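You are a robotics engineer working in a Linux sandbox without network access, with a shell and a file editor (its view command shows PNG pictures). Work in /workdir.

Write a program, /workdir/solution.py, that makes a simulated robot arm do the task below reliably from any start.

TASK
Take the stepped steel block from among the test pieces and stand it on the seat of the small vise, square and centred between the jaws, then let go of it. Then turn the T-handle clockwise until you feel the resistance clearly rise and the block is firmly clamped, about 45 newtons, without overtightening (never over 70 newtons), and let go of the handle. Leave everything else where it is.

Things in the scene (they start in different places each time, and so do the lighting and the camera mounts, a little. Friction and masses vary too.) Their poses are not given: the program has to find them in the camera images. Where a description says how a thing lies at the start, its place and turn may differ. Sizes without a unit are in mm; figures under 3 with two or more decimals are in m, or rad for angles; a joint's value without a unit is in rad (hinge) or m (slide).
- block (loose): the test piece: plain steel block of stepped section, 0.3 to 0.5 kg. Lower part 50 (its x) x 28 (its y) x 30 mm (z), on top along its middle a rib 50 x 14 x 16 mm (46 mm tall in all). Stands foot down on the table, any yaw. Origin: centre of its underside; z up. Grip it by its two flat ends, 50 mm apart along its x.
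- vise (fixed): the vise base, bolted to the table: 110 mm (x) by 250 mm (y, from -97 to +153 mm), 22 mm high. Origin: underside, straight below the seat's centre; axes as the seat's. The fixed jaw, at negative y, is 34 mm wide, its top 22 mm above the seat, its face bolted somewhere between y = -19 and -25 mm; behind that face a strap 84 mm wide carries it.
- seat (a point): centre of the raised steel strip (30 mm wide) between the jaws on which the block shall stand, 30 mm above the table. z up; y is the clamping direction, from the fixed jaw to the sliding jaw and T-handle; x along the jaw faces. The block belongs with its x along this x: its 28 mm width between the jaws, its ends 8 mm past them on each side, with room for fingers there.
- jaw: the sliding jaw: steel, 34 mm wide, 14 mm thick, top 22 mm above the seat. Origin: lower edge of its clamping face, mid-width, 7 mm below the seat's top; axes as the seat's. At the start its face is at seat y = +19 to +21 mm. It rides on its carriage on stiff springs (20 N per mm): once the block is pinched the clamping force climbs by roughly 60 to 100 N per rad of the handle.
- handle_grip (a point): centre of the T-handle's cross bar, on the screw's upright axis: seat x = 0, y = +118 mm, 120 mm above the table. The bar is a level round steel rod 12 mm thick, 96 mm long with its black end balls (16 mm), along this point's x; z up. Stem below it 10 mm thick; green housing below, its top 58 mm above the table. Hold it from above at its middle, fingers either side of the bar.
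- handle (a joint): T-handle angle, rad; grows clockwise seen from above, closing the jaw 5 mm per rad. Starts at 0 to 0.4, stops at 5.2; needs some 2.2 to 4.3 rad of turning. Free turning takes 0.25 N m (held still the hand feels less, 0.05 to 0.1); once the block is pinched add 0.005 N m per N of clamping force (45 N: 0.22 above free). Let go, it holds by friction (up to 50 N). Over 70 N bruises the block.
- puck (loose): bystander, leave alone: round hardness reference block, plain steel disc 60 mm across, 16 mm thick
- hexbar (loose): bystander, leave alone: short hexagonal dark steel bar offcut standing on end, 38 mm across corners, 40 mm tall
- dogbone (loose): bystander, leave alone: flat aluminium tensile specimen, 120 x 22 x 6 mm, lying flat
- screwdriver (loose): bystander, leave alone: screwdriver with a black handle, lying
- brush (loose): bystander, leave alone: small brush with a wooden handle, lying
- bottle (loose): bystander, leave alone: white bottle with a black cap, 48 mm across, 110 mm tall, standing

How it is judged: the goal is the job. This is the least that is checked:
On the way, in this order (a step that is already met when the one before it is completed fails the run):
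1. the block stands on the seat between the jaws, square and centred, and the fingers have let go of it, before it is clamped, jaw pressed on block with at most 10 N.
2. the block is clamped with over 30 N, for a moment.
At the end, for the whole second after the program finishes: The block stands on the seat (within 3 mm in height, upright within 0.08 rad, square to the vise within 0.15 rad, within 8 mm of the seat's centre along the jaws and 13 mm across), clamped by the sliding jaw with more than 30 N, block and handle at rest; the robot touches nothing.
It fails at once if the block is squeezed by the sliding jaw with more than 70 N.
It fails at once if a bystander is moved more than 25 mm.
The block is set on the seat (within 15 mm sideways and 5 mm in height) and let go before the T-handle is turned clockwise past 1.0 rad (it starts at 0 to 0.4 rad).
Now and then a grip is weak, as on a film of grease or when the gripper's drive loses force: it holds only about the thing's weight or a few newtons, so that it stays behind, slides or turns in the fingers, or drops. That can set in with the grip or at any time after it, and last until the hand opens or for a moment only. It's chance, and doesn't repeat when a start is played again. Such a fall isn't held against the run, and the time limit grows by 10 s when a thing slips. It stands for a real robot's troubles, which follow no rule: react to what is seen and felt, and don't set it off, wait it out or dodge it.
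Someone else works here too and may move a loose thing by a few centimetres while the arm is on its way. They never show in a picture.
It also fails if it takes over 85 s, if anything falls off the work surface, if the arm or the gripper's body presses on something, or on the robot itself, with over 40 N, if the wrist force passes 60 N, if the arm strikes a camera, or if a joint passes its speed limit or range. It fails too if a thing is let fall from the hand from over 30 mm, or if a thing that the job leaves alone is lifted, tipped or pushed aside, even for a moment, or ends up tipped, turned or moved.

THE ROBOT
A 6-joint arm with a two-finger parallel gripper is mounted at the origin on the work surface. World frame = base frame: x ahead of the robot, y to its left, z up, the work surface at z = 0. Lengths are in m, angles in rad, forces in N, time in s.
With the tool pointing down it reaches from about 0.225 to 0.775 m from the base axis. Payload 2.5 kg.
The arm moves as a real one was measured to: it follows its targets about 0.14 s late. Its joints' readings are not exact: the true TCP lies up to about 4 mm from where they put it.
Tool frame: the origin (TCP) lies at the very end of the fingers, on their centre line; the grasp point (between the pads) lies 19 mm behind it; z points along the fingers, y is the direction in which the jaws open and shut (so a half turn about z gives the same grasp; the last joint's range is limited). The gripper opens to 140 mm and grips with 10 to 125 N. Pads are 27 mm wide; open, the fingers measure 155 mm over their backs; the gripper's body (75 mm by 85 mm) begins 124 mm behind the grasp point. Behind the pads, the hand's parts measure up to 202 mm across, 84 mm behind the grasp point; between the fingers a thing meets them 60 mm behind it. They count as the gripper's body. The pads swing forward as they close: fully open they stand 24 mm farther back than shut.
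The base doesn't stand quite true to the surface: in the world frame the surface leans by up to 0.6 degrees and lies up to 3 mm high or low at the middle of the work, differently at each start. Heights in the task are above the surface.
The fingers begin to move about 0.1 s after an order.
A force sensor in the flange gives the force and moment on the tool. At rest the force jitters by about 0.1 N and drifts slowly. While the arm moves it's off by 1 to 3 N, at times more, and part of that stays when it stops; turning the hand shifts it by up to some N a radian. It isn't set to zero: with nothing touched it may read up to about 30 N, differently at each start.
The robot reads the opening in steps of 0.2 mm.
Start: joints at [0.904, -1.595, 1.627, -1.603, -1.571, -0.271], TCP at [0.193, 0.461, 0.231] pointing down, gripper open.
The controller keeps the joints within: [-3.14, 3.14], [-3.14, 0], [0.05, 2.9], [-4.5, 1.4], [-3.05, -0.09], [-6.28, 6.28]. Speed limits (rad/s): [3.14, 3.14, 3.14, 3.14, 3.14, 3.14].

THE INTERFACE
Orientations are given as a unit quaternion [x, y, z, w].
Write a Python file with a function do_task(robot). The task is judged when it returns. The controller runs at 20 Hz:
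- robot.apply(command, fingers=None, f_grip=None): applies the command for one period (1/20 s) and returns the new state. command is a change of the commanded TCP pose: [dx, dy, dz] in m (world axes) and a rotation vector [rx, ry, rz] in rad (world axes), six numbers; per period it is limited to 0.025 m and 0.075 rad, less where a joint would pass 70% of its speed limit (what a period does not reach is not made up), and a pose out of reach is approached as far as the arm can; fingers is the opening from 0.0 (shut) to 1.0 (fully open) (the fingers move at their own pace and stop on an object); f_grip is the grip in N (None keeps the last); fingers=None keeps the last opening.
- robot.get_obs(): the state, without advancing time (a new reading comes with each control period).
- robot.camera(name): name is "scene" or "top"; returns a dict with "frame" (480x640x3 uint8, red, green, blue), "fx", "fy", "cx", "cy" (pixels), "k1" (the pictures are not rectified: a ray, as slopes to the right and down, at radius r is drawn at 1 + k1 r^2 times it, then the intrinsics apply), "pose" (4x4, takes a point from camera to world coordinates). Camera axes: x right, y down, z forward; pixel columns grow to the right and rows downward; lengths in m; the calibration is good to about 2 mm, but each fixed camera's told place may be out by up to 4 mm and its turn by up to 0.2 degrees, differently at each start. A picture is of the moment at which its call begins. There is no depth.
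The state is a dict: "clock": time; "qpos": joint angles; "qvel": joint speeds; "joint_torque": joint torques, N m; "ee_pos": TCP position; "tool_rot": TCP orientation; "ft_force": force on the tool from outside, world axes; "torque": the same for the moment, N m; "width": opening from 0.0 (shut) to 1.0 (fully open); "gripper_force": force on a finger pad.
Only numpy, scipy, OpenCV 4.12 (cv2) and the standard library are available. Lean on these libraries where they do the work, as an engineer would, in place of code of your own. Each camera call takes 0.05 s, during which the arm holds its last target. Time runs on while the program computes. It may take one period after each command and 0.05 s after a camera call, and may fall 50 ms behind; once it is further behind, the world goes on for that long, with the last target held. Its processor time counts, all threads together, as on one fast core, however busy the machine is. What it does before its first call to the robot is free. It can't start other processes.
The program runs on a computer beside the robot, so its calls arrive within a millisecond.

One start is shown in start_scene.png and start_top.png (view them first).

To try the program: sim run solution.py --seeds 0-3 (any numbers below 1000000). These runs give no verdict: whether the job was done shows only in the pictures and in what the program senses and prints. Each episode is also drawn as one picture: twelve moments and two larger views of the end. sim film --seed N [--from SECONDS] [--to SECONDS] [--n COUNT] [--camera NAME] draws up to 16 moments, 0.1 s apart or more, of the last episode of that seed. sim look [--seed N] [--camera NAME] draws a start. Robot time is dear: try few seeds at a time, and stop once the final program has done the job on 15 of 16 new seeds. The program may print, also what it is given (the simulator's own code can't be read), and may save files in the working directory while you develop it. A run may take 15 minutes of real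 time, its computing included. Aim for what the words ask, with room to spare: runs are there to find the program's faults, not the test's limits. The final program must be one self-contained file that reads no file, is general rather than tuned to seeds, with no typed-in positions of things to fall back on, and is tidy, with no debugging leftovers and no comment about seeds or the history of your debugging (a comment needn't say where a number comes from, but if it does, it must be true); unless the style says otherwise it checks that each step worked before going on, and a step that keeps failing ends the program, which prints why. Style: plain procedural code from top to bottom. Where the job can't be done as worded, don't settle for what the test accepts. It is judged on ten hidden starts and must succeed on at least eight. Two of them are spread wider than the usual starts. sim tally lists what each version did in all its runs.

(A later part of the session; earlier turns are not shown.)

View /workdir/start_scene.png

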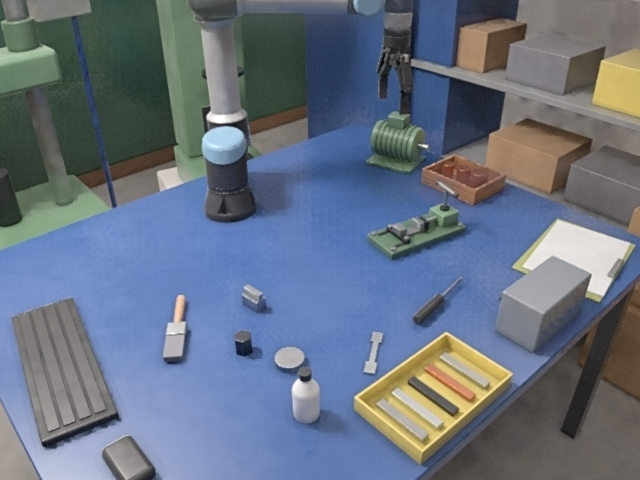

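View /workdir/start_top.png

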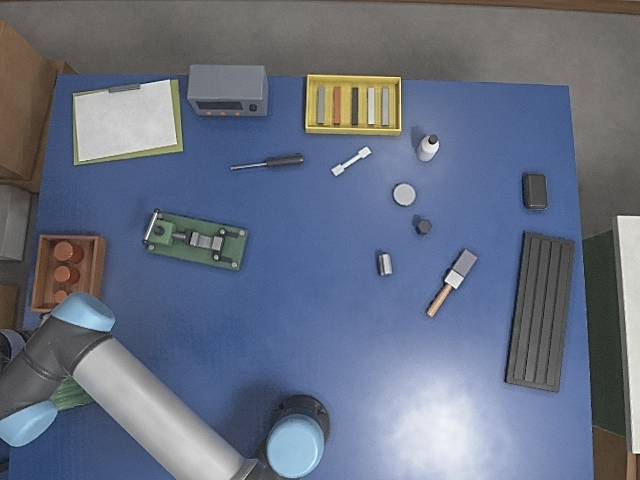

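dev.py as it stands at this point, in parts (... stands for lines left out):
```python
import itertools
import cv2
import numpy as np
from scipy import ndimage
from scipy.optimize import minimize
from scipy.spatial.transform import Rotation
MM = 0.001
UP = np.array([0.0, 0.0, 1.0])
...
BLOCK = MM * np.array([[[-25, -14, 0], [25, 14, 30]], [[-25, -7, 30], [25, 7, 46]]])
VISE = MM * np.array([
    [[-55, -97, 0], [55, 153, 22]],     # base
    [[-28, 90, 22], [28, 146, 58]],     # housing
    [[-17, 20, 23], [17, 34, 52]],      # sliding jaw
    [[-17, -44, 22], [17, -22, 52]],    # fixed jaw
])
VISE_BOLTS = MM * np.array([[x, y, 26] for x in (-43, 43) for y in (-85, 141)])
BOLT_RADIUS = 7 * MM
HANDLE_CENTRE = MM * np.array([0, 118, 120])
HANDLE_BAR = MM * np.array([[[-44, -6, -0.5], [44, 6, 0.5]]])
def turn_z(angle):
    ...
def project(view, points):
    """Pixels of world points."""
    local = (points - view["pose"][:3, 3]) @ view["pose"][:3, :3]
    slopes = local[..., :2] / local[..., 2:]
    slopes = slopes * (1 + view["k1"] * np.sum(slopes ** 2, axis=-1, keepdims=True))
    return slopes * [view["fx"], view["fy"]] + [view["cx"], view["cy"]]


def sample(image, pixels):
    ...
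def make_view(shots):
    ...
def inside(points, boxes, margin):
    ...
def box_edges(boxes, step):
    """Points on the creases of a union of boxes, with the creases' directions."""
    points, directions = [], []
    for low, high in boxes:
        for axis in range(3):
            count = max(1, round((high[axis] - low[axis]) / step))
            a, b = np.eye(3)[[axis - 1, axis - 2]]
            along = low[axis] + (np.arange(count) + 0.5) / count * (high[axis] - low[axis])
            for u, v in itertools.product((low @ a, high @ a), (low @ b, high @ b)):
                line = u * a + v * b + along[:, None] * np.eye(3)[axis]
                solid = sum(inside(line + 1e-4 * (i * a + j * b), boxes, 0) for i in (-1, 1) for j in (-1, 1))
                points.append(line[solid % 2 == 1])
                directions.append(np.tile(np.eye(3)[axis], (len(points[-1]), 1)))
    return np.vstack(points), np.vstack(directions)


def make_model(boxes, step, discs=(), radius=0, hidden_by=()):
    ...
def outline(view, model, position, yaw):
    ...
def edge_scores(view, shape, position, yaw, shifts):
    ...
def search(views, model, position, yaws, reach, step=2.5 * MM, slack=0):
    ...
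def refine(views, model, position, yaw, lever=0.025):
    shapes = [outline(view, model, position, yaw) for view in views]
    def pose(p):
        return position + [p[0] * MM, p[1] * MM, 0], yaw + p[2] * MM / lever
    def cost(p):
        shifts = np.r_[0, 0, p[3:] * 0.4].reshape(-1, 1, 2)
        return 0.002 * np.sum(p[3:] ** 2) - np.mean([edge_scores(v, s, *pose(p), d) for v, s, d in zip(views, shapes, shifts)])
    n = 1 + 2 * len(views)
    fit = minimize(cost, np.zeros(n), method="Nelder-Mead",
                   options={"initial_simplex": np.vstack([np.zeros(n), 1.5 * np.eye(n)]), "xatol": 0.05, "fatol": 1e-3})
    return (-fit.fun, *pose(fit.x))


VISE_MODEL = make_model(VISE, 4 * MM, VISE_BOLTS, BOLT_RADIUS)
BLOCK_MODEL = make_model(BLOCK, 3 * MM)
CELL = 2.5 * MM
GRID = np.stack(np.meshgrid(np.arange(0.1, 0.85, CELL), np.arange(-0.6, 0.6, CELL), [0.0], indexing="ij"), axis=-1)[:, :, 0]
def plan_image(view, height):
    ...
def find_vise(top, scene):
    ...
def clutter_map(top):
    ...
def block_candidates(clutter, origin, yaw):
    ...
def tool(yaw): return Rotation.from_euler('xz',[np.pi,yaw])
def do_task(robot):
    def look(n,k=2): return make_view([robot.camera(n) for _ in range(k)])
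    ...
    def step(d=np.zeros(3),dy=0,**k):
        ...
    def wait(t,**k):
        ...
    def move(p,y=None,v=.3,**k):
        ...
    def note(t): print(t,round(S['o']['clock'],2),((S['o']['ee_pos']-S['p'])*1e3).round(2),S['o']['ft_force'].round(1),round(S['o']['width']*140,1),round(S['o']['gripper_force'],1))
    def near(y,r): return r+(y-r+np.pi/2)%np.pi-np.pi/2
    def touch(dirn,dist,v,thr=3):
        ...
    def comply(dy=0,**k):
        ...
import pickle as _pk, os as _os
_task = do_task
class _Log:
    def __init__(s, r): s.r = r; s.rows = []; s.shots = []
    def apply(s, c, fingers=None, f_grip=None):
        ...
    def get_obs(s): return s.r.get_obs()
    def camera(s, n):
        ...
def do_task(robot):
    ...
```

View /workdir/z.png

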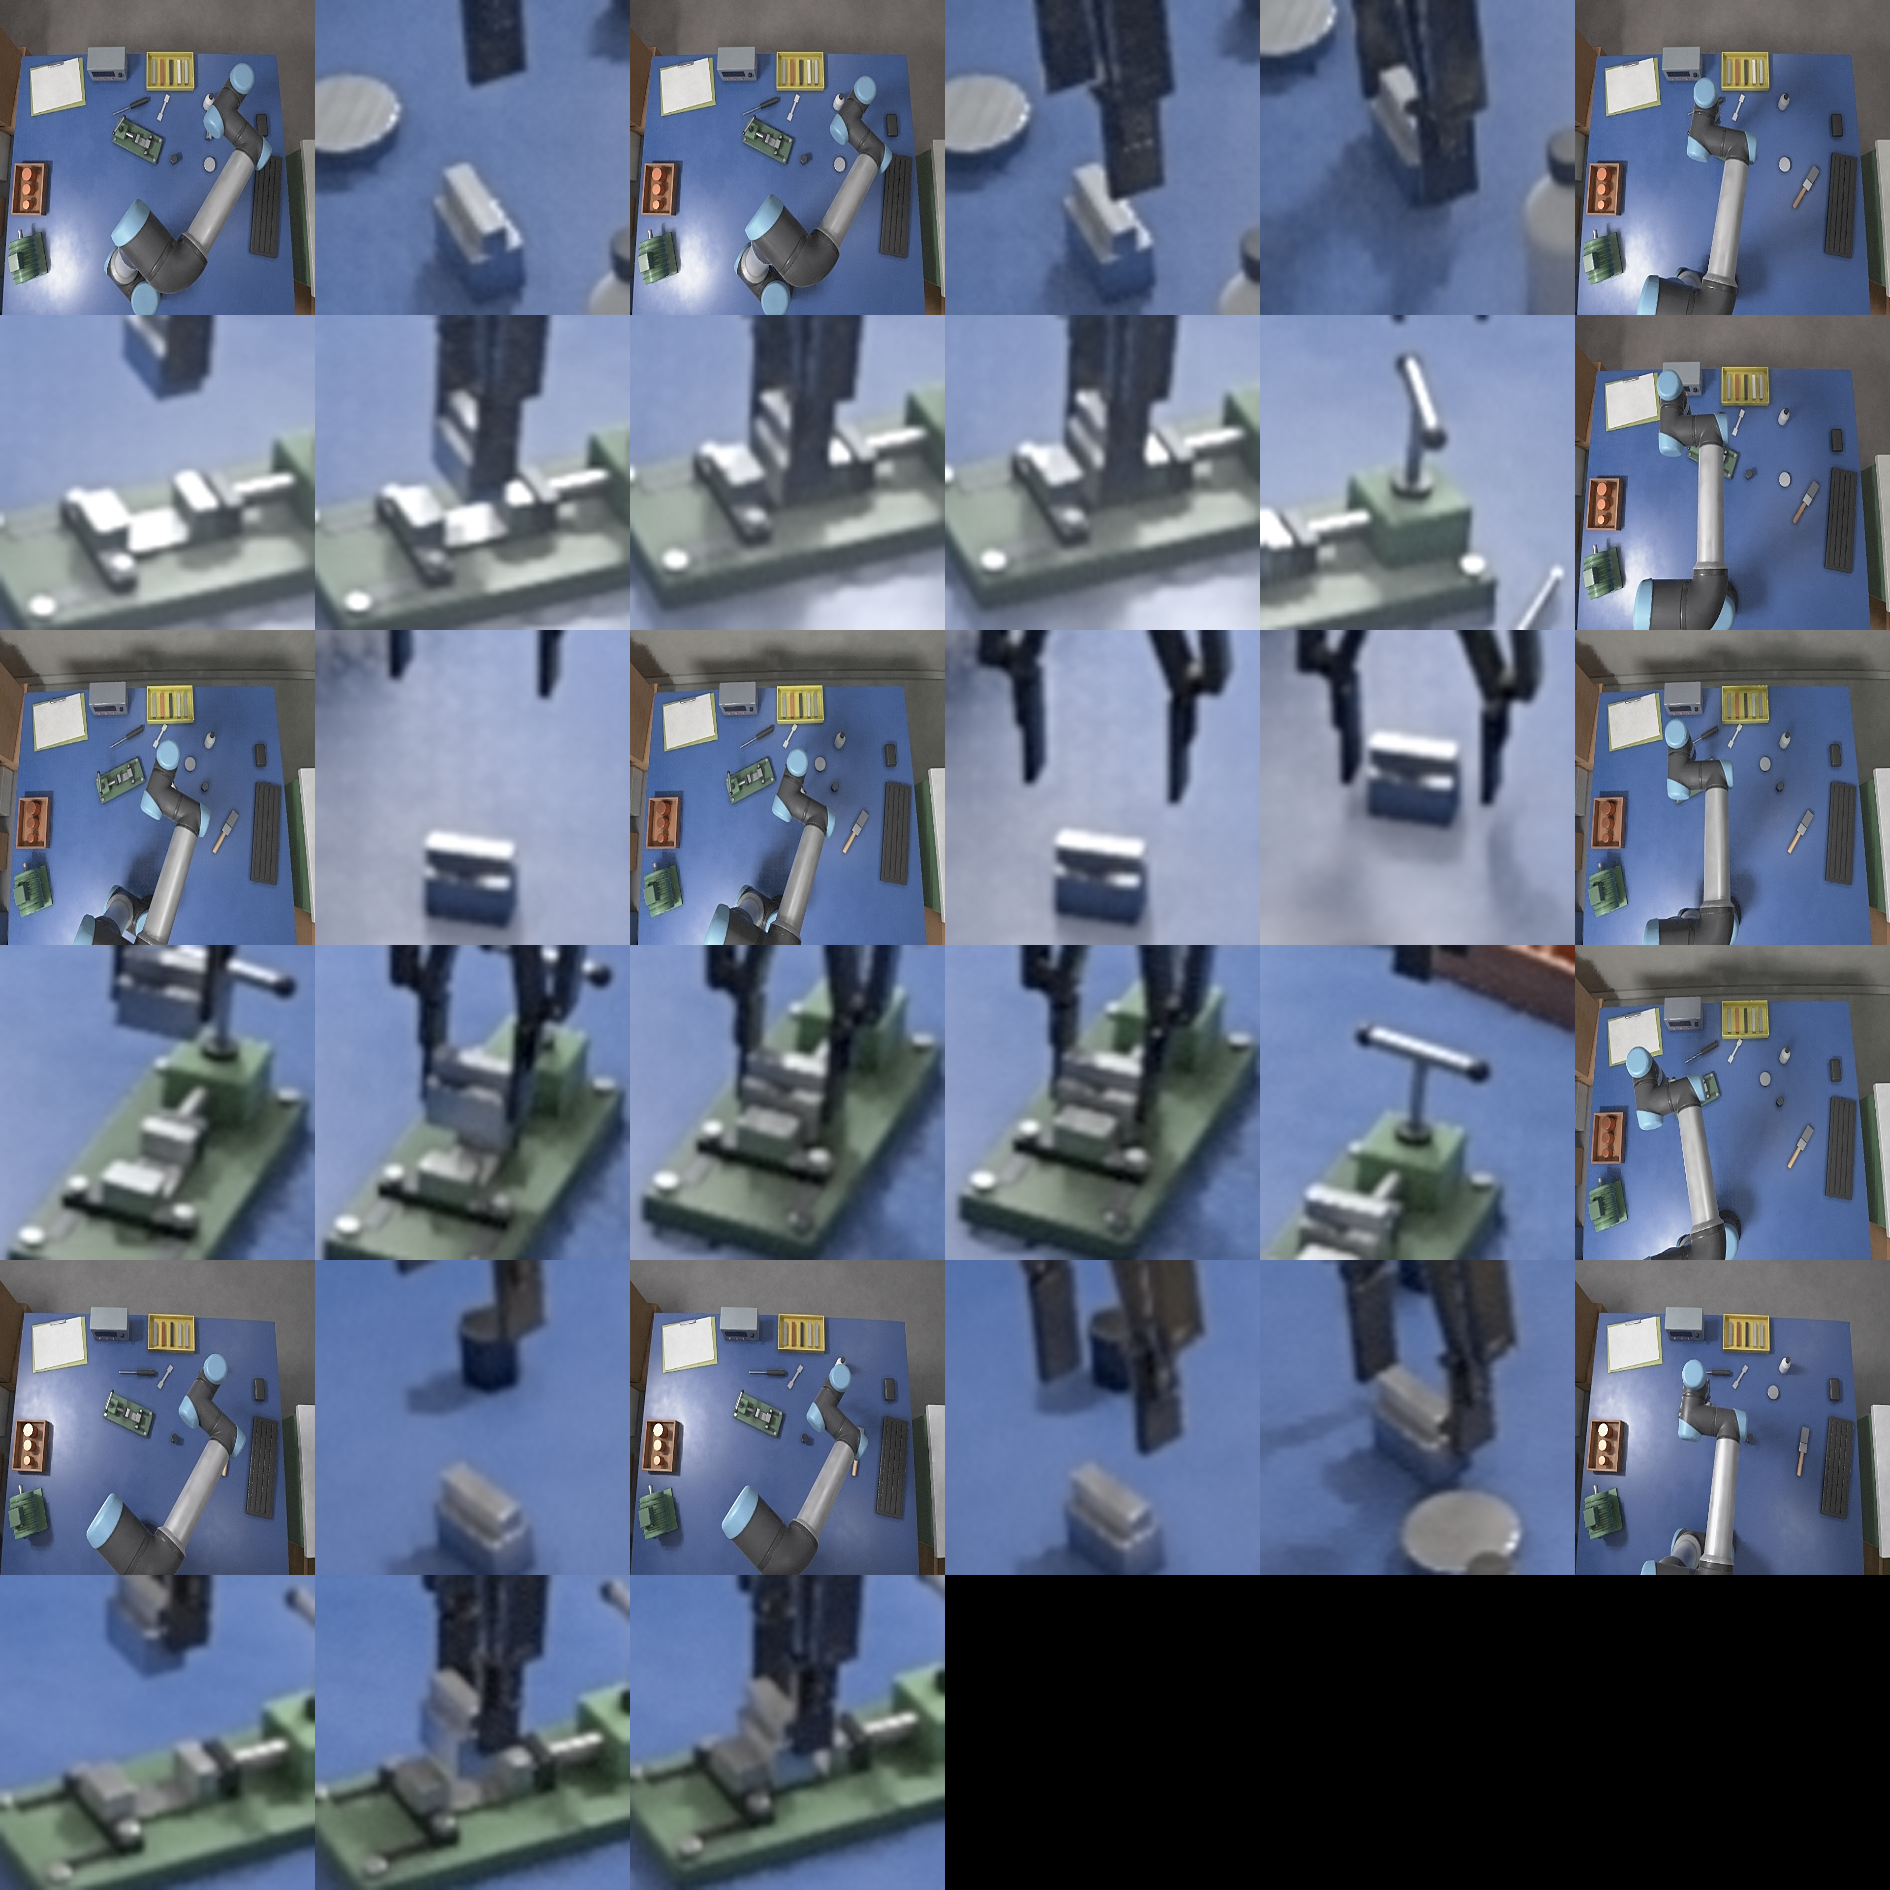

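```bash
cd /workdir; cat > solution.py <<'E'
"""Stand the stepped block in the vise and clamp it with about 45 N.

The cameras find the vise and the block by fitting their edges. They are a few millimetres
out, so the last part is done by feel: a pinch of the sliding jaw gives the vise's centre line,
the block itself feels both jaws and the seat, and the last joint's torque gives the clamping force.
"""
import itertools

import cv2
import numpy as np
from scipy import ndimage
from scipy.optimize import minimize

MM = 0.001
PERIOD = 0.05
UP = np.array([0.0, 0.0, 1.0])

# Shapes are lists of boxes, [low corner, high corner], in the thing's own frame.
BLOCK = MM * np.array([[[-25, -14, 0], [25, 14, 30]], [[-25, -7, 30], [25, 7, 46]]])
BLOCK_LENGTH, BLOCK_WIDTH, BLOCK_HEIGHT = 50 * MM, 28 * MM, 46 * MM
VISE = MM * np.array([
    [[-55, -97, 0], [55, 153, 22]],   # base
    [[-28, 90, 22], [28, 146, 58]],   # housing
    [[-17, 20, 23], [17, 34, 52]],    # sliding jaw
    [[-17, -44, 22], [17, -22, 52]],  # fixed jaw, in the middle of its range
])
VISE_BOLTS = MM * np.array([[x, y, 26] for x in (-43, 43) for y in (-85, 141)])
VISE_MIDDLE = MM * np.array([0, 28, 0])
SEAT = MM * np.array([0, -1, 30])     # midway between the jaws
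JAW_WIDTH, JAW_TOP = 34 * MM, 52 * MM
HANDLE = MM * np.array([0, 118, 120])
HANDLE_BAR = MM * np.array([[[-34, -5, -3], [34, 5, 3]]])
HANDLE_BALLS = MM * np.array([[-40, 0, 0], [40, 0, 0]])

FULL_OPENING = 140 * MM
BLOCK_OPENING = 74 * MM
TIP_HEIGHT = 12 * MM       # finger tips above the foot of a gripped block
PAD_DEPTH = 19 * MM        # grasp point behind the finger tips
SENSOR_LEVER = 0.3         # force sensor above the finger tips
TRAVEL_HEIGHT = 0.16       # finger tips clear the bottle and the handle
CARRY_HEIGHT = 0.095       # a carried block clears the jaws
GRIP = 60.0
BUMP = 15.0                # N; a move that meets more than this is given up

TURN_SPEED = 0.45          # rad/s
CLAMP_FORCE = 45.0
TORQUE_PER_NEWTON = 0.005
STOPPING_FORCE = 7.0       # N gained between the order to stop and standstill

MIN_MATCH = 0.3            # least edge score at which a shape counts as seen
CELL = 2.5 * MM
PLAN = np.stack(np.meshgrid(np.arange(0.1, 0.85, CELL), np.arange(-0.65, 0.65, CELL), [0.0],
                            indexing="ij"), axis=-1)[:, :, 0]


# ---------------------------------------------------------------- geometry

def turn_z(angle):
    c, s = np.cos(angle), np.sin(angle)
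    return np.array([[c, -s, 0], [s, c, 0], [0, 0, 1]])


def nearest_half_turn(angle, reference):
    return reference + (angle - reference + np.pi / 2) % np.pi - np.pi / 2


def azimuth(point):
    return np.arctan2(point[1], point[0])


def at_height(point, height):
    return np.array([point[0], point[1], height])


def from_vise(vise, point):
    return vise["origin"] + point @ turn_z(vise["yaw"]).T


def to_vise(vise, point):
    return (point - vise["origin"]) @ turn_z(vise["yaw"])


def inside(points, boxes):
    return np.any(np.all((points[:, None] > boxes[:, 0]) & (points[:, None] < boxes[:, 1]), axis=2), axis=1)


def make_model(boxes, spacing, discs=(), radius=0.0, hidden_by=()):
    """Points along the creases of a union of boxes and round some level discs, with their directions."""
    points, directions = [], []
    for (low, high), axis in itertools.product(boxes, range(3)):
        along, a, b = np.eye(3)[[axis, axis - 1, axis - 2]]
        count = max(1, round((high - low)[axis] / spacing))
        steps = low[axis] + (np.arange(count) + 0.5) / count * (high - low)[axis]
        for u, v in itertools.product((low @ a, high @ a), (low @ b, high @ b)):
            line = u * a + v * b + steps[:, None] * along
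            solid_quadrants = sum(inside(line + 1e-4 * (i * a + j * b), boxes) for i in (-1, 1) for j in (-1, 1))
            points.append(line[solid_quadrants % 2 == 1])
            directions.append(np.tile(along, (len(points[-1]), 1)))
    ring = np.array([turn_z(angle)[:, 0] for angle in np.linspace(0, 2 * np.pi, 24, endpoint=False)])
    for centre in discs:
        points.append(centre + radius * ring)
        directions.append(np.cross(UP, ring))
    return {"points": np.vstack(points), "directions": np.vstack(directions),
            "solids": np.array([*boxes, *hidden_by])}


VISE_MODEL = make_model(VISE, 4 * MM, VISE_BOLTS, 7 * MM)
HANDLE_MODEL = make_model(HANDLE_BAR, 3 * MM, HANDLE_BALLS, 8 * MM)
BLOCK_MODEL = make_model(BLOCK, 3 * MM)
SEATED_MODEL = make_model(BLOCK, 3 * MM, hidden_by=VISE[2:] - SEAT)


# ---------------------------------------------------------------- fitting shapes to pictures

def project(view, points):
    """Pixels of world points."""
    local = (points - view["pose"][:3, 3]) @ view["pose"][:3, :3]
    slopes = local[..., :2] / local[..., 2:]
    slopes = slopes * (1 + view["k1"] * np.sum(slopes ** 2, axis=-1, keepdims=True))
    return slopes * [view["fx"], view["fy"]] + [view["cx"], view["cy"]]


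def sample(image, pixels):
    return cv2.remap(image, pixels.astype(np.float32), None, cv2.INTER_LINEAR)


def take_view(robot, name, pose=None):
    """A camera's picture and its edges: at twice the resolution, as vectors at twice the normal's angle."""
    view, second = dict(robot.camera(name)), robot.camera(name)
    if pose is not None:
        view["pose"] = pose
    view["image"] = (view["frame"].astype(np.float32) + second["frame"]) / 2
    fine = cv2.resize(np.sqrt(view["image"] + 10), None, fx=2, fy=2, interpolation=cv2.INTER_CUBIC)
    fine = cv2.GaussianBlur(fine, (0, 0), 1.0)
    gx, gy = (cv2.Sobel(fine, -1, dx, 1 - dx, scale=0.25) for dx in (1, 0))
    xx, xy, yy = (cv2.transform(a * b, np.ones((1, 3))) for a, b in ((gx, gx), (gx, gy), (gy, gy)))
    strength = np.sqrt(xx + yy) + 1e-6
    weight = 1 / (strength * (strength + 0.8))
    view["edges"] = cv2.merge([(xx - yy) * weight, 2 * xy * weight])
    return view


def outline(view, model, position, yaw):
    """The model's points that the camera can see, and the edge vectors they should show."""
    rotation = turn_z(yaw)
    rays = (view["pose"][:3, 3] - position) @ rotation - model["points"]
    shrunk = model["solids"] + np.array([[2e-4], [-2e-4]])
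    hits = (shrunk - model["points"][:, None, None]) / rays[:, None, None]
    enter, leave = hits.min(axis=2).max(axis=2), hits.max(axis=2).min(axis=2)
    seen = ~np.any((enter < leave) & (leave > 0), axis=1)
    world = position + model["points"][seen] @ rotation.T
    tangent = project(view, world + MM * model["directions"][seen] @ rotation.T) - project(view, world)
    angle = 2 * np.arctan2(tangent[:, 0], -tangent[:, 1])
    length = np.linalg.norm(tangent, axis=1)
    return model["points"][seen], np.c_[np.cos(angle), np.sin(angle)] * (length / length.sum())[:, None]


def edge_scores(view, shape, position, yaw, shifts):
    """How well the picture's edges follow an outline, for each of some shifts in pixels."""
    points, vectors = shape
    pixels = project(view, position + points @ turn_z(yaw).T) + shifts[:, None]
    return np.einsum("spk,pk->s", sample(view["edges"], 2 * pixels + 0.5), vectors)


def search(views, model, position, yaws, reach, spacing, slack=0):
    """Best (score, position, yaw) on a level grid. A second view may disagree by `slack` grid steps."""
    axis = np.arange(-reach, reach + spacing / 2, spacing)
    grid = position + np.array([[x, y, 0] for x in axis for y in axis])
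    shifts = [project(view, grid) - project(view, position) for view in views]
    fits = []
    for yaw in yaws:
        scores = [edge_scores(view, outline(view, model, position, yaw), position, yaw, shift)
                  for view, shift in zip(views, shifts)]
        scores[1:] = [ndimage.maximum_filter(s.reshape(len(axis), -1), 2 * slack + 1).ravel() for s in scores[1:]]
        total = np.mean(scores, axis=0)
        fits.append((total.max(), grid[total.argmax()], yaw))
    return best(fits)


def refine(views, model, position, yaw):
    """Polish a fit. A second view may slide a little, as the cameras never agree exactly."""
    shapes = [outline(view, model, position, yaw) for view in views]
    radius = np.abs(model["points"][:, :2]).max()

    def pose(p):
        return position + [p[0] * MM, p[1] * MM, 0], yaw + p[2] * MM / radius

    def cost(p):
        shifts = np.r_[0, 0, 0.4 * p[3:]].reshape(-1, 1, 2)
        scores = [edge_scores(view, shape, *pose(p), shift) for view, shape, shift in zip(views, shapes, shifts)]
        return 0.002 * np.sum(p[3:] ** 2) - np.mean(scores)

    count = 1 + 2 * len(views)
    simplex = np.vstack([np.zeros(count), np.eye(count)])
    fit = minimize(cost, simplex[0], method="Nelder-Mead",
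                   options={"initial_simplex": simplex, "xatol": 0.05, "fatol": 1e-3})
    return (-fit.fun, *pose(fit.x))


def best(fits):
    return max(fits, key=lambda fit: fit[0])


# ---------------------------------------------------------------- finding things

def plan_image(top, height):
    return sample(top["image"], project(top, PLAN + height * UP))


def plan_values(plan, points):
    cells = (points[..., :2] - PLAN[0, 0, :2]) / CELL
    return ndimage.map_coordinates(plan, np.moveaxis(cells, -1, 0), order=1, mode="nearest")


def find_vise(top, scene):
    """The vise's pose and its handle's yaw. Shifts both cameras' poses so that they agree on it."""
    red, green, blue = cv2.split(plan_image(top, VISE[0, 1, 2]))
    paint = np.clip((green - np.maximum(red, blue - 8)) / 8, 0, 1)
    window = PLAN[:121, :121] - PLAN[60, 60]
    fits = []
    for yaw in np.arange(0, np.pi, 0.1):
        beyond = np.max(np.abs(window @ turn_z(yaw))[..., :2] - (VISE[0, 1, :2] - VISE[0, 0, :2]) / 2, axis=-1)
        base = np.select([beyond < 0, beyond < 0.015], [1.0, -1.0])
        match = cv2.filter2D(paint, -1, base, borderType=cv2.BORDER_CONSTANT)
        fits.append((match.max(), PLAN.reshape(-1, 3)[match.argmax()], yaw))
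    _, middle, yaw = best(fits)
    _, position, yaw = best(search([top], VISE_MODEL, middle - turn_z(a) @ VISE_MIDDLE,
                                   a + np.arange(-0.15, 0.16, 0.025), 0.024, 2 * MM) for a in (yaw, yaw - np.pi))
    top_score, top_position, top_yaw = refine([top], VISE_MODEL, position, yaw)
    _, position, yaw = search([scene], VISE_MODEL, top_position, [top_yaw], 0.026, 2 * MM)
    scene_score, scene_position, scene_yaw = refine([scene], VISE_MODEL, position, yaw)
    if (top_score + scene_score) / 2 < MIN_MATCH:
        raise RuntimeError("the vise is not to be seen")

    # The origin is the point nearest to both lines of sight and to the table.
    sightings = ((top, top_position), (scene, scene_position))
    rows, sides = [1.4 * UP[None]], [[0.0]]
    for view, position in sightings:
        ray = position - view["pose"][:3, 3]
        rows.append(np.eye(3) - np.outer(ray, ray) / (ray @ ray))
        sides.append(rows[-1] @ position)
    origin = np.linalg.lstsq(np.vstack(rows), np.concatenate(sides), rcond=None)[0]
    for view, position in sightings:
        view["pose"] = np.array(view["pose"])
        view["pose"][:3, 3] += origin - position

    vise = {"origin": origin, "yaw": (2 * top_yaw + scene_yaw) / 3}
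    vise["handle_yaw"] = search([top, scene], HANDLE_MODEL, from_vise(vise, HANDLE),
                                vise["yaw"] - np.arange(-0.04, 0.45, 0.02), 2 * MM, MM, slack=1)[2]
    return vise


def clutter_plan(top):
    """Where the plan shows something other than the blue table and its soft shadows."""
    plan = plan_image(top, 0.025).astype(np.uint8)
    ratio = np.log((cv2.GaussianBlur(plan, (0, 0), 0.7) + 10.0) / (cv2.medianBlur(plan, 51) + 10.0))
    red, blue = ratio[..., 0], ratio[..., 2]
    return ((red - blue > 0.25) | (red > 0.25) | (blue < -0.6)).astype(float)


def over_vise(vise, points, margin):
    local = to_vise(vise, points)[..., :2]
    return np.all((local > VISE[0, 0, :2] - margin) & (local < VISE[0, 1, :2] + margin), axis=-1)


def find_on_table(views, vise, clutter, near=None):
    """Best (score, position, yaw) of the block among the small spots of clutter."""
    heat = -ndimage.gaussian_laplace(clutter, 0.014 / CELL)
    distance = np.linalg.norm(PLAN, axis=-1)
    peaks = (heat == ndimage.maximum_filter(heat, 9)) & (heat > 0.003) & (distance > 0.22) & (distance < 0.79)
    peaks &= ~over_vise(vise, PLAN, 0.005)
    if near is not None:
        peaks &= np.linalg.norm(PLAN - at_height(near, 0), axis=-1) < 0.2
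    spots = PLAN[peaks][np.argsort(-heat[peaks])[:20]] + vise["origin"][2] * UP
    rough = [search(views, BLOCK_MODEL, spot, np.arange(0, np.pi, np.pi / 18), 12.5 * MM, 2.5 * MM) for spot in spots]
    fits = [(0.0, None, None)]
    for _, position, yaw in sorted(rough, key=lambda fit: -fit[0])[:4]:
        _, position, yaw = search(views, BLOCK_MODEL, position, yaw + np.arange(-0.15, 0.16, 0.05), 6 * MM, MM, slack=2)
        fits.append(refine(views, BLOCK_MODEL, position, yaw))
    return best(fits)


def find_on_seat(views, vise):
    """Best (score, position, yaw) of the block between the jaws."""
    _, position, yaw = search(views, SEATED_MODEL, from_vise(vise, SEAT), vise["yaw"] + np.arange(-0.3, 0.31, 0.05),
                              14 * MM, MM, slack=1)
    return refine(views, SEATED_MODEL, position, yaw)


def clearance_plan(clutter, vise, block):
    """Distance to the nearest bystander or to the T-handle."""
    others = (clutter > 0) & ~over_vise(vise, PLAN, 0.015)
    others &= np.linalg.norm(PLAN - at_height(block, 0), axis=-1) > 0.038
    others |= np.linalg.norm(PLAN - at_height(from_vise(vise, HANDLE), 0), axis=-1) < 0.05
    return ndimage.distance_transform_edt(~others) * CELL


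def plan_carry(clearance, start, end):
    """The bend of a curve that passes over no bystander, and whether the block can be carried low along it."""
    u = np.linspace(0, 1, 40)[:, None]
    options = []
    for dx, dy in itertools.product(np.arange(-0.15, 0.151, 0.025), repeat=2):
        bend = np.array([dx, dy, 0])
        path = start + u * (end - start) + 4 * u * (1 - u) * bend
        room = plan_values(clearance, path)
        reach = np.linalg.norm(path[:, :2], axis=1)
        if reach.min() >= min(0.3, reach[0]) and reach.max() <= max(0.74, reach[0], reach[-1]):
            cost = np.linalg.norm(np.diff(path, axis=0), axis=1).sum() + 10 * max(0, min(0.065, room[0]) - room.min())
            options.append((-cost, bend, room.min() > min(0.045, room[0] - 0.005)))
    return best(options)[1:] if options else (np.zeros(3), False)


# ---------------------------------------------------------------- moving and feeling

def step(arm, shift=(0, 0, 0), turn=0.0):
    """One control period. `arm` keeps the commanded position, yaw, opening and grip, and the latest state."""
    arm["position"] = arm["position"] + shift
    arm["yaw"] += turn
    arm["state"] = arm["robot"].apply([*shift, 0, 0, turn], fingers=arm["opening"] / FULL_OPENING, f_grip=arm["grip"])
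    if arm["holding"] and width(arm) < BLOCK_LENGTH - 12 * MM:
        arm["holding"] = False
        raise RuntimeError("the block slipped out of the fingers")


def width(arm):
    return arm["state"]["width"] * FULL_OPENING


def force(arm):
    """Force at the finger tips, with its offset. Sideways the tilting moments show it far more quietly."""
    moment = arm["state"]["torque"]
    return np.array([-moment[1] / SENSOR_LEVER, moment[0] / SENSOR_LEVER, arm["state"]["ft_force"][2]])


def rest(arm, seconds=0.3):
    """Hold still and return the force felt at the end."""
    readings = []
    for _ in range(round(seconds / PERIOD)):
        step(arm)
        readings.append(force(arm))
    return np.mean(readings[-2:], axis=0)


def set_fingers(arm, opening, grip=GRIP):
    arm.update(opening=opening, grip=grip, holding=False)
    return rest(arm, 0.4)


def halt(arm):
    """Take back the part of the command that the arm has not yet followed."""
    lead = arm["position"] - arm["state"]["ee_pos"]
    for _ in range(count := int(np.linalg.norm(lead) / 0.024) + 1):
        step(arm, -lead / count)


def move(arm, target, yaw=None, speed=0.45, bend=np.zeros(3)):
    """Go smoothly to a target; `speed` is the peak speed and `bend` the detour at half way."""
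    shift = target - arm["position"]
    turn = 0.0 if yaw is None else yaw - arm["yaw"]
    wrist_turn = abs(turn) + abs(azimuth(target) - azimuth(arm["position"]))
    length = np.hypot(np.linalg.norm(shift), 4 * np.linalg.norm(bend))
    seconds = np.pi / 2 * max(length / speed, abs(turn) / 1.4, wrist_turn / 2.0, 0.2)
    u = 0.5 - 0.5 * np.cos(np.linspace(0, np.pi, int(seconds / PERIOD) + 2))
    zero = force(arm)
    for share, swing in zip(np.diff(u), np.diff(4 * u * (1 - u))):
        step(arm, share * shift + swing * bend, share * turn)
        if np.linalg.norm(force(arm) - zero) > BUMP:
            halt(arm)
            raise RuntimeError("the hand met something on its way")


def travel(arm, target, yaw=None):
    """Rise above everything and go to the point over a target."""
    if arm["position"][2] < TRAVEL_HEIGHT - 0.02:
        move(arm, at_height(arm["position"], TRAVEL_HEIGHT), speed=0.3)
    move(arm, at_height(target, TRAVEL_HEIGHT), yaw)


def feel(arm, target, speed):
    """Creep straight to a target. Returns where something was touched, or None if the way was free."""
    zero = rest(arm)
    shift = target - arm["position"]
    distance = np.linalg.norm(shift)
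    direction = shift / max(distance, 1e-9)
    limit = 3.5 if abs(direction[2]) > 0.5 else 1.5
    count = int(distance / speed / PERIOD) + 1
    for i in range(count + 3):
        step(arm, shift / count * (i < count))
        if (zero - force(arm)) @ direction > limit:
            touched = np.array(arm["state"]["ee_pos"])
            step(arm, direction * ((touched - arm["position"]) @ direction - 0.2 * MM))
            return touched
    return None


def give_way(arm, zero, turn=0.0):
    """One period in which the hand yields to sideways force. Returns the size of that force."""
    push = at_height(force(arm) - zero, 0)
    step(arm, np.clip(0.025 * MM * push, -0.6 * MM, 0.6 * MM), turn)
    return np.linalg.norm(push)


def pinch(arm, thickness):
    """Close lightly on a fixed thing and let it centre the hand. Returns the force sensor's zero."""
    zero = rest(arm)
    arm["grip"] = 10.0
    quiet = 0
    for _ in range(80):
        push = give_way(arm, zero)
        if push < 4:
            arm["opening"] = max(arm["opening"] - 1.5 * MM, 0)
        quiet = quiet + 1 if push < 1.5 and arm["opening"] < thickness - 5 * MM else 0
        if quiet >= 3:
            break
    if abs(width(arm) - thickness) > 4 * MM:
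        raise RuntimeError(f"the fingers closed to {width(arm) / MM:.0f} mm instead of {thickness / MM:.0f} mm")
    return zero


def look(arm, first_views, spot):
    """Swing the arm aside so that both cameras see a spot, and take new views."""
    side = min(azimuth(spot) + 0.9, 1.15)
    travel(arm, turn_z(side) @ [0.42, 0, 0])
    rest(arm, 0.2)
    return [take_view(arm["robot"], name, view["pose"]) for name, view in zip(("top", "scene"), first_views)]


# ---------------------------------------------------------------- the steps of the job

def seat_yaw(vise):
    return nearest_half_turn(vise["yaw"] + np.pi / 2, np.pi / 2)


def feel_centre_line(arm, vise):
    """Pinch the sliding jaw's sides. Returns what to add to a seen position to bring the hand there."""
    target = from_vise(vise, MM * np.array([0, 24, 38]))
    arm["opening"] = JAW_WIDTH + 24 * MM
    travel(arm, target, seat_yaw(vise))
    move(arm, target + 0.022 * UP, speed=0.25)
    if feel(arm, target, 0.02) is not None:
        raise RuntimeError("a finger landed on the vise")
    pinch(arm, JAW_WIDTH)
    error = to_vise(vise, arm["state"]["ee_pos"])[0]
    set_fingers(arm, JAW_WIDTH + 16 * MM)
    return error * turn_z(vise["yaw"])[:, 0]


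def still_there(arm, scene, position, yaw):
    """Whether the scene camera shows the block where it did in an earlier view."""
    now = take_view(arm["robot"], "scene", scene["pose"])
    before = refine([scene], BLOCK_MODEL, position, yaw)
    after = refine([now], BLOCK_MODEL, *before[1:])
    print("DBG still", np.round([before[0], after[0], np.linalg.norm(after[1] - before[1]) / MM, after[2] - before[2]], 2))
    return after[0] > 0.7 * before[0] and np.linalg.norm(after[1] - before[1]) < 3 * MM


def grasp_block(arm, position, opening):
    """From above the block: go down, grip its ends and check the grip."""
    arm["opening"] = opening
    move(arm, position + (BLOCK_HEIGHT + 4 * MM) * UP, speed=0.2)
    if feel(arm, position + TIP_HEIGHT * UP, 0.025) is not None:
        raise RuntimeError("a finger landed on something beside the block or on it")
    for _ in range(3):
        set_fingers(arm, 0.0, 20.0)
        set_fingers(arm, 0.0)
        if abs(width(arm) - BLOCK_LENGTH) < 5 * MM and arm["state"]["gripper_force"] > 0.7 * GRIP:
            arm["holding"] = True
            return
        set_fingers(arm, opening)
    raise RuntimeError("the fingers got no firm grip on the block's ends")


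def seat_block(arm, vise, seat):
    """From above the jaws: find the gap, feel both jaws and stand the block midway between them."""
    across = turn_z(vise["yaw"])[:, 1]
    for offset in MM * np.array([0, -8, 8, -16, 16]):
        if offset and feel(arm, at_height(seat + offset * across, arm["position"][2]), 0.015) is not None:
            break
        landed = feel(arm, seat + offset * across + (TIP_HEIGHT + 8 * MM) * UP, 0.015)
        print("DBG landed", offset, None if landed is None else to_vise(vise, landed) / MM)
        if landed is None:
            break
        move(arm, arm["position"] + 4 * MM * UP)
        if landed[2] < seat[2] + TIP_HEIGHT + 14 * MM:
            break
    else:
        raise RuntimeError("the block does not go in between the jaws")
    jaws = [feel(arm, arm["position"] + side * 0.024 * across, 0.01) for side in (-1, 1)]
    if any(jaw is None for jaw in jaws):
        raise RuntimeError("the block did not meet both jaws")
    move(arm, arm["position"] + across * ((np.mean(jaws, axis=0) - arm["position"]) @ across))
    landed = feel(arm, at_height(arm["position"], seat[2] + TIP_HEIGHT - 8 * MM), 0.008)
    if landed is None:
        raise RuntimeError("the block did not meet the seat")
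    print("DBG jaws", (to_vise(vise, np.array(jaws))[:, 1] / MM).round(1), "seat", (to_vise(vise, landed) / MM).round(1), arm["state"]["clock"])
    set_fingers(arm, BLOCK_OPENING)


def put_down(arm):
    """After a setback: lower a block still held until it stands, and open the hand."""
    try:
        if arm["holding"]:
            feel(arm, at_height(arm["position"], 5 * MM), 0.018)
    except RuntimeError as trouble:
        print(trouble)
    set_fingers(arm, BLOCK_OPENING)


def is_seated(vise, fit):
    score, position, yaw = fit
    x, y, _ = to_vise(vise, position) - SEAT
    skew = nearest_half_turn(yaw - vise["yaw"], 0)
    print("DBG seated", np.round([score, x / MM, y / MM, skew], 2))
    return score > MIN_MATCH and abs(x) < 4 * MM and abs(y) < 5 * MM and abs(skew) < 0.1


def place_block(arm, vise, first_views, correction):
    """Bring the block onto the seat, starting afresh from what the cameras show after each setback."""
    views, last_seen, seen_at = first_views, None, None
    seat = from_vise(vise, SEAT) + correction
    for attempt in range(5):
        clutter = clutter_plan(views[0])
        fit = find_on_table(views, vise, clutter, last_seen)
        if attempt:
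            on_seat = find_on_seat(views, vise)
            print("DBG table/seat", fit[0], on_seat[0])
            if on_seat[0] > fit[0] and is_seated(vise, on_seat):
                return
            fit = best([fit, on_seat])
        score, position, yaw = fit
        print("DBG block", np.round([score, *position, yaw], 3), arm["state"]["clock"])
        if score < MIN_MATCH:
            raise RuntimeError("the block is not to be seen standing anywhere")
        confirmed = seen_at is not None and np.linalg.norm(position - seen_at) < 3 * MM
        last_seen = seen_at = position
        clearance = clearance_plan(clutter, vise, position)
        try:
            travel(arm, position + correction, nearest_half_turn(yaw + np.pi / 2, seat_yaw(vise)))
            move(arm, position + correction + 0.1 * UP, speed=0.3)
            if not (confirmed or still_there(arm, views[1], position, yaw)):
                raise RuntimeError("the block has been moved")
            fingers = position + np.outer([-0.045, 0.045], turn_z(yaw)[:, 0])
            cramped = plan_values(clearance, fingers).min() < 12 * MM
            grasp_block(arm, position + correction, BLOCK_OPENING - 8 * MM * cramped)
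            bend, low = plan_carry(clearance, position, seat)
            print("DBG carry", bend, low, cramped, arm["state"]["clock"])
            height = vise["origin"][2] + (CARRY_HEIGHT if low else TRAVEL_HEIGHT - 0.02)
            move(arm, at_height(arm["position"], height), speed=0.15)
            move(arm, at_height(seat, height), seat_yaw(vise), 0.25, bend)
            if not low:
                move(arm, at_height(seat, vise["origin"][2] + CARRY_HEIGHT), speed=0.15)
            seat_block(arm, vise, seat)
        except RuntimeError as trouble:
            print(f"{trouble}: looking again", arm["state"]["clock"])
            put_down(arm)
        last_seen = arm["position"]
        views = look(arm, first_views, last_seen)
    raise RuntimeError("the block could not be stood on the seat")


def turn_handle(arm, zero, progress):
    """Turn at a steady speed until the last joint's torque has risen by what the clamping force adds."""
    held_width = width(arm)
    torques = []
    for count in itertools.count():
        give_way(arm, zero, -TURN_SPEED * PERIOD)
        if width(arm) > held_width + 2 * MM or arm["state"]["gripper_force"] < 0.5 * GRIP:
            raise RuntimeError("the grip on the handle gave way")
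        if progress["start"] - arm["yaw"] > 4.7:
            return None
        if count * PERIOD < 0.45:  # the joint is still speeding up
            continue
        torques.append(arm["state"]["joint_torque"][5])
        if progress["start"] - arm["yaw"] < 1.3:
            progress["free"].append(torques[-1])
        elif len(torques) >= 3:
            clamp = (np.median(torques[-3:]) - np.median(progress["free"])) / TORQUE_PER_NEWTON + STOPPING_FORCE
            if clamp >= CLAMP_FORCE:
                return clamp


def clamp_block(arm, vise, correction):
    """Grip the T-handle, tighten it and let go. Returns the clamping force as felt."""
    target = from_vise(vise, HANDLE) + correction - PAD_DEPTH * UP
    arm["opening"] = 44 * MM
    travel(arm, target, nearest_half_turn(vise["handle_yaw"], azimuth(target) + 0.3))
    move(arm, target + 0.032 * UP, speed=0.2)
    if feel(arm, target, 0.025) is not None:
        raise RuntimeError("a finger landed on the handle")
    progress = {"start": arm["yaw"], "free": []}
    for _ in range(4):
        try:
            zero = pinch(arm, 12 * MM)
            arm.update(opening=0.0, grip=GRIP)
            # After a slip, ease off first, so that the speed is steady again before the force is reached.
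            ease_off = 0.25 if progress["start"] - arm["yaw"] > 1.3 else 0.0
            for turn in [0.0] * 5 + [ease_off / 10] * 10 * bool(ease_off):
                give_way(arm, zero, turn)
            clamp = turn_handle(arm, zero, progress)
            for _ in range(8):
                give_way(arm, zero)
            break
        except RuntimeError as trouble:
            print(f"{trouble}: gripping again")
            arm["opening"] = 36 * MM
            move(arm, arm["position"], min(arm["yaw"] + 0.1, progress["start"]))
    else:
        raise RuntimeError("the handle cannot be held")
    print("DBG turned", progress["start"] - arm["yaw"], np.median(progress["free"]), arm["state"]["joint_torque"][5], (to_vise(vise, arm["position"]) - HANDLE) / MM)
    set_fingers(arm, 44 * MM)
    move(arm, arm["position"] + 0.07 * UP, speed=0.2)
    if clamp is None:
        raise RuntimeError("the handle's resistance never rose")
    return clamp


def do_task(robot):
    state = robot.get_obs()
    arm = {"robot": robot, "state": state, "position": np.array(state["ee_pos"]),
           "yaw": state["qpos"][0] - state["qpos"][5], "opening": FULL_OPENING, "grip": GRIP, "holding": False}
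    try:
        views = [take_view(robot, "top"), take_view(robot, "scene")]
        vise = find_vise(*views)
        correction = feel_centre_line(arm, vise)
        print("DBG corr", correction / MM, vise, arm["state"]["clock"])
        place_block(arm, vise, views, correction)
        clamp = clamp_block(arm, vise, correction)
        print(f"done: the block is clamped with about {clamp:.0f} N")
    except RuntimeError as trouble:
        print(f"stopped: {trouble}")
E
cat solution.py shim.py > dev.py; time sim run dev.py --seeds 1-4
```

```text
seed 1: ran (46.5 s, 2.0 s of it while the program computed)
  peaks (forces smoothed over 0.04 s; joint_speed as a share of its limit): {'wrist_N': 16.65, 'joint_speed': 0.51}
  printed:
    logs/1868.pkl
    DBG corr [0.81354506 0.30337043 0.        ] {'origin': array([ 0.53520013,  0.14024067, -0.00119876]), 'yaw': np.float64(0.35692774218815115), 'handle_yaw': np.float64(0.17692774218815116)} 7.3667
    DBG block [ 0.49   0.477 -0.079 -0.001  0.578] 7.3667
    DBG still [ 0.49  0.5   0.16 -0.  ]
    DBG carry [-2.77555756e-17 -2.77555756e-17  0.00000000e+00] True False 14.325
    DBG landed 0.0 None
    DBG jaws [-9.9  5.2] seat [ 0.6 -2.2 42.1] 25.375
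    DBG table/seat 0.23410761693516863 0.48221831694698175
    DBG seated [ 0.48 -0.66 -0.77  0.03]
    DBG turned 3.442499999999996 0.2401705366810371 0.4639477325877118 [  2.83932045  -8.59828883 -19.        ]
    done: the block is clamped with about 46 N
seed 2: ran (49.91 s, 2.46 s of it while the program computed)
  peaks (forces smoothed over 0.04 s; joint_speed as a share of its limit): {'wrist_N': 18.57, 'joint_speed': 0.39}; upsets: ['block was moved 19 mm at 9.8 s']
  printed:
    logs/538.pkl
    DBG corr [-2.12793116  0.6994241  -0.        ] {'origin': array([0.49246009, 0.08509782, 0.00113856]), 'yaw': np.float64(-0.317563378926307), 'handle_yaw': np.float64(-0.35756337892630696)} 7.7917
    DBG block [ 0.396  0.514 -0.229  0.001  0.013] 7.7917
    DBG still [0.39 0.18 2.58 0.  ]
    the block has been moved: looking again 10.4583
    DBG table/seat 0.4126782299391112 0.07935585122567608
    DBG block [ 0.413  0.532 -0.239  0.001  0.023] 13.1667
    DBG still [0.39 0.34 0.15 0.  ]
    DBG carry [-2.77555756e-17 -2.77555756e-17  0.00000000e+00] True True 18.9583
    DBG landed 0.0 None
    DBG jaws [-7.4  6.3] seat [-2.5 -0.6 44.1] 29.9583
    DBG table/seat 0.23610898699807836 0.3822079018942824
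    DBG seated [ 0.38 -0.79  1.78 -0.02]
    DBG turned 3.2174999999999954 0.23775693316138813 0.4554586171404827 [ -0.24809233  -5.25426119 -19.        ]
    done: the block is clamped with about 45 N
seed 3: ran (50.29 s, 1.94 s of it while the program computed)
  peaks (forces smoothed over 0.04 s; joint_speed as a share of its limit): {'wrist_N': 11.66, 'joint_speed': 0.34}; upsets: ['block was moved 25 mm at 9.5 s']
  printed:
    logs/6383.pkl
    DBG corr [-1.29092332  0.12860679 -0.        ] {'origin': array([ 6.13651799e-01,  6.73292746e-02, -2.03652218e-04]), 'yaw': np.float64(-0.09929624016184015), 'handle_yaw': np.float64(-0.19929624016184017)} 7.2
    DBG block [ 0.449  0.39  -0.389 -0.     2.026] 7.2
    DBG still [ 0.48  0.19 14.   -0.2 ]
    the block has been moved: looking again 10.5917
    DBG table/seat 0.39120660987749545 0.0795024322624803
    DBG block [ 0.391  0.383 -0.366 -0.     2.031] 13.2917
    DBG still [ 0.44  0.44  0.01 -0.  ]
    DBG carry [ 0.05 -0.05  0.  ] True False 18.9583
    DBG landed 0.0 None
    DBG jaws [-0.9 13. ] seat [-1.6  6.1 46.1] 30.6583
    DBG table/seat 0.29547738589800315 0.3614871615441409
    DBG seated [ 0.36 -0.53  0.83  0.  ]
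    DBG turned 3.2624999999999957 0.2375108389011245 0.4713700226856112 [ -2.43299364  -0.37602458 -19.        ]
    done: the block is clamped with about 49 N
seed 4: ran (47.52 s, 1.42 s of it while the program computed)
  peaks (forces smoothed over 0.04 s; joint_speed as a share of its limit): {'wrist_N': 15.56, 'joint_speed': 0.28}
  printed:
    logs/16125.pkl
    DBG corr [ 4.20455605 -1.50377698  0.        ] {'origin': array([0.55971242, 0.14294462, 0.00137219]), 'yaw': np.float64(-0.3434773346195846), 'handle_yaw': np.float64(-0.40347733461958457)} 7.525
    DBG block [ 4.930e-01  4.820e-01 -3.680e-01  1.000e-03  2.585e+00] 7.525
    DBG still [ 0.49  0.45  0.04 -0.  ]
    DBG carry [-2.77555756e-17 -2.50000000e-02  0.00000000e+00] True False 14.2
    DBG landed 0.0 None
    DBG jaws [-9.   6.2] seat [ 4.2 -1.5 40.6] 27.2
    DBG table/seat 0.31070798138876815 0.40299987752464
    DBG seated [ 0.4   0.2  -0.93 -0.  ]
    DBG turned 3.622499999999995 0.2361726695732395 0.4618929645523917 [  3.8237962    0.50820844 -19.        ]
    done: the block is clamped with about 47 N
seed 1 drawn, picture: /workdir/pics/film_23_1.png
seed 2 drawn, picture: /workdir/pics/film_23_2.png
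seed 3 drawn, picture: /workdir/pics/film_23_3.png
seed 4 drawn, picture: /workdir/pics/film_23_4.png
4 run

real	2m10.238s
user	0m0.076s
sys	0m0.023s
```

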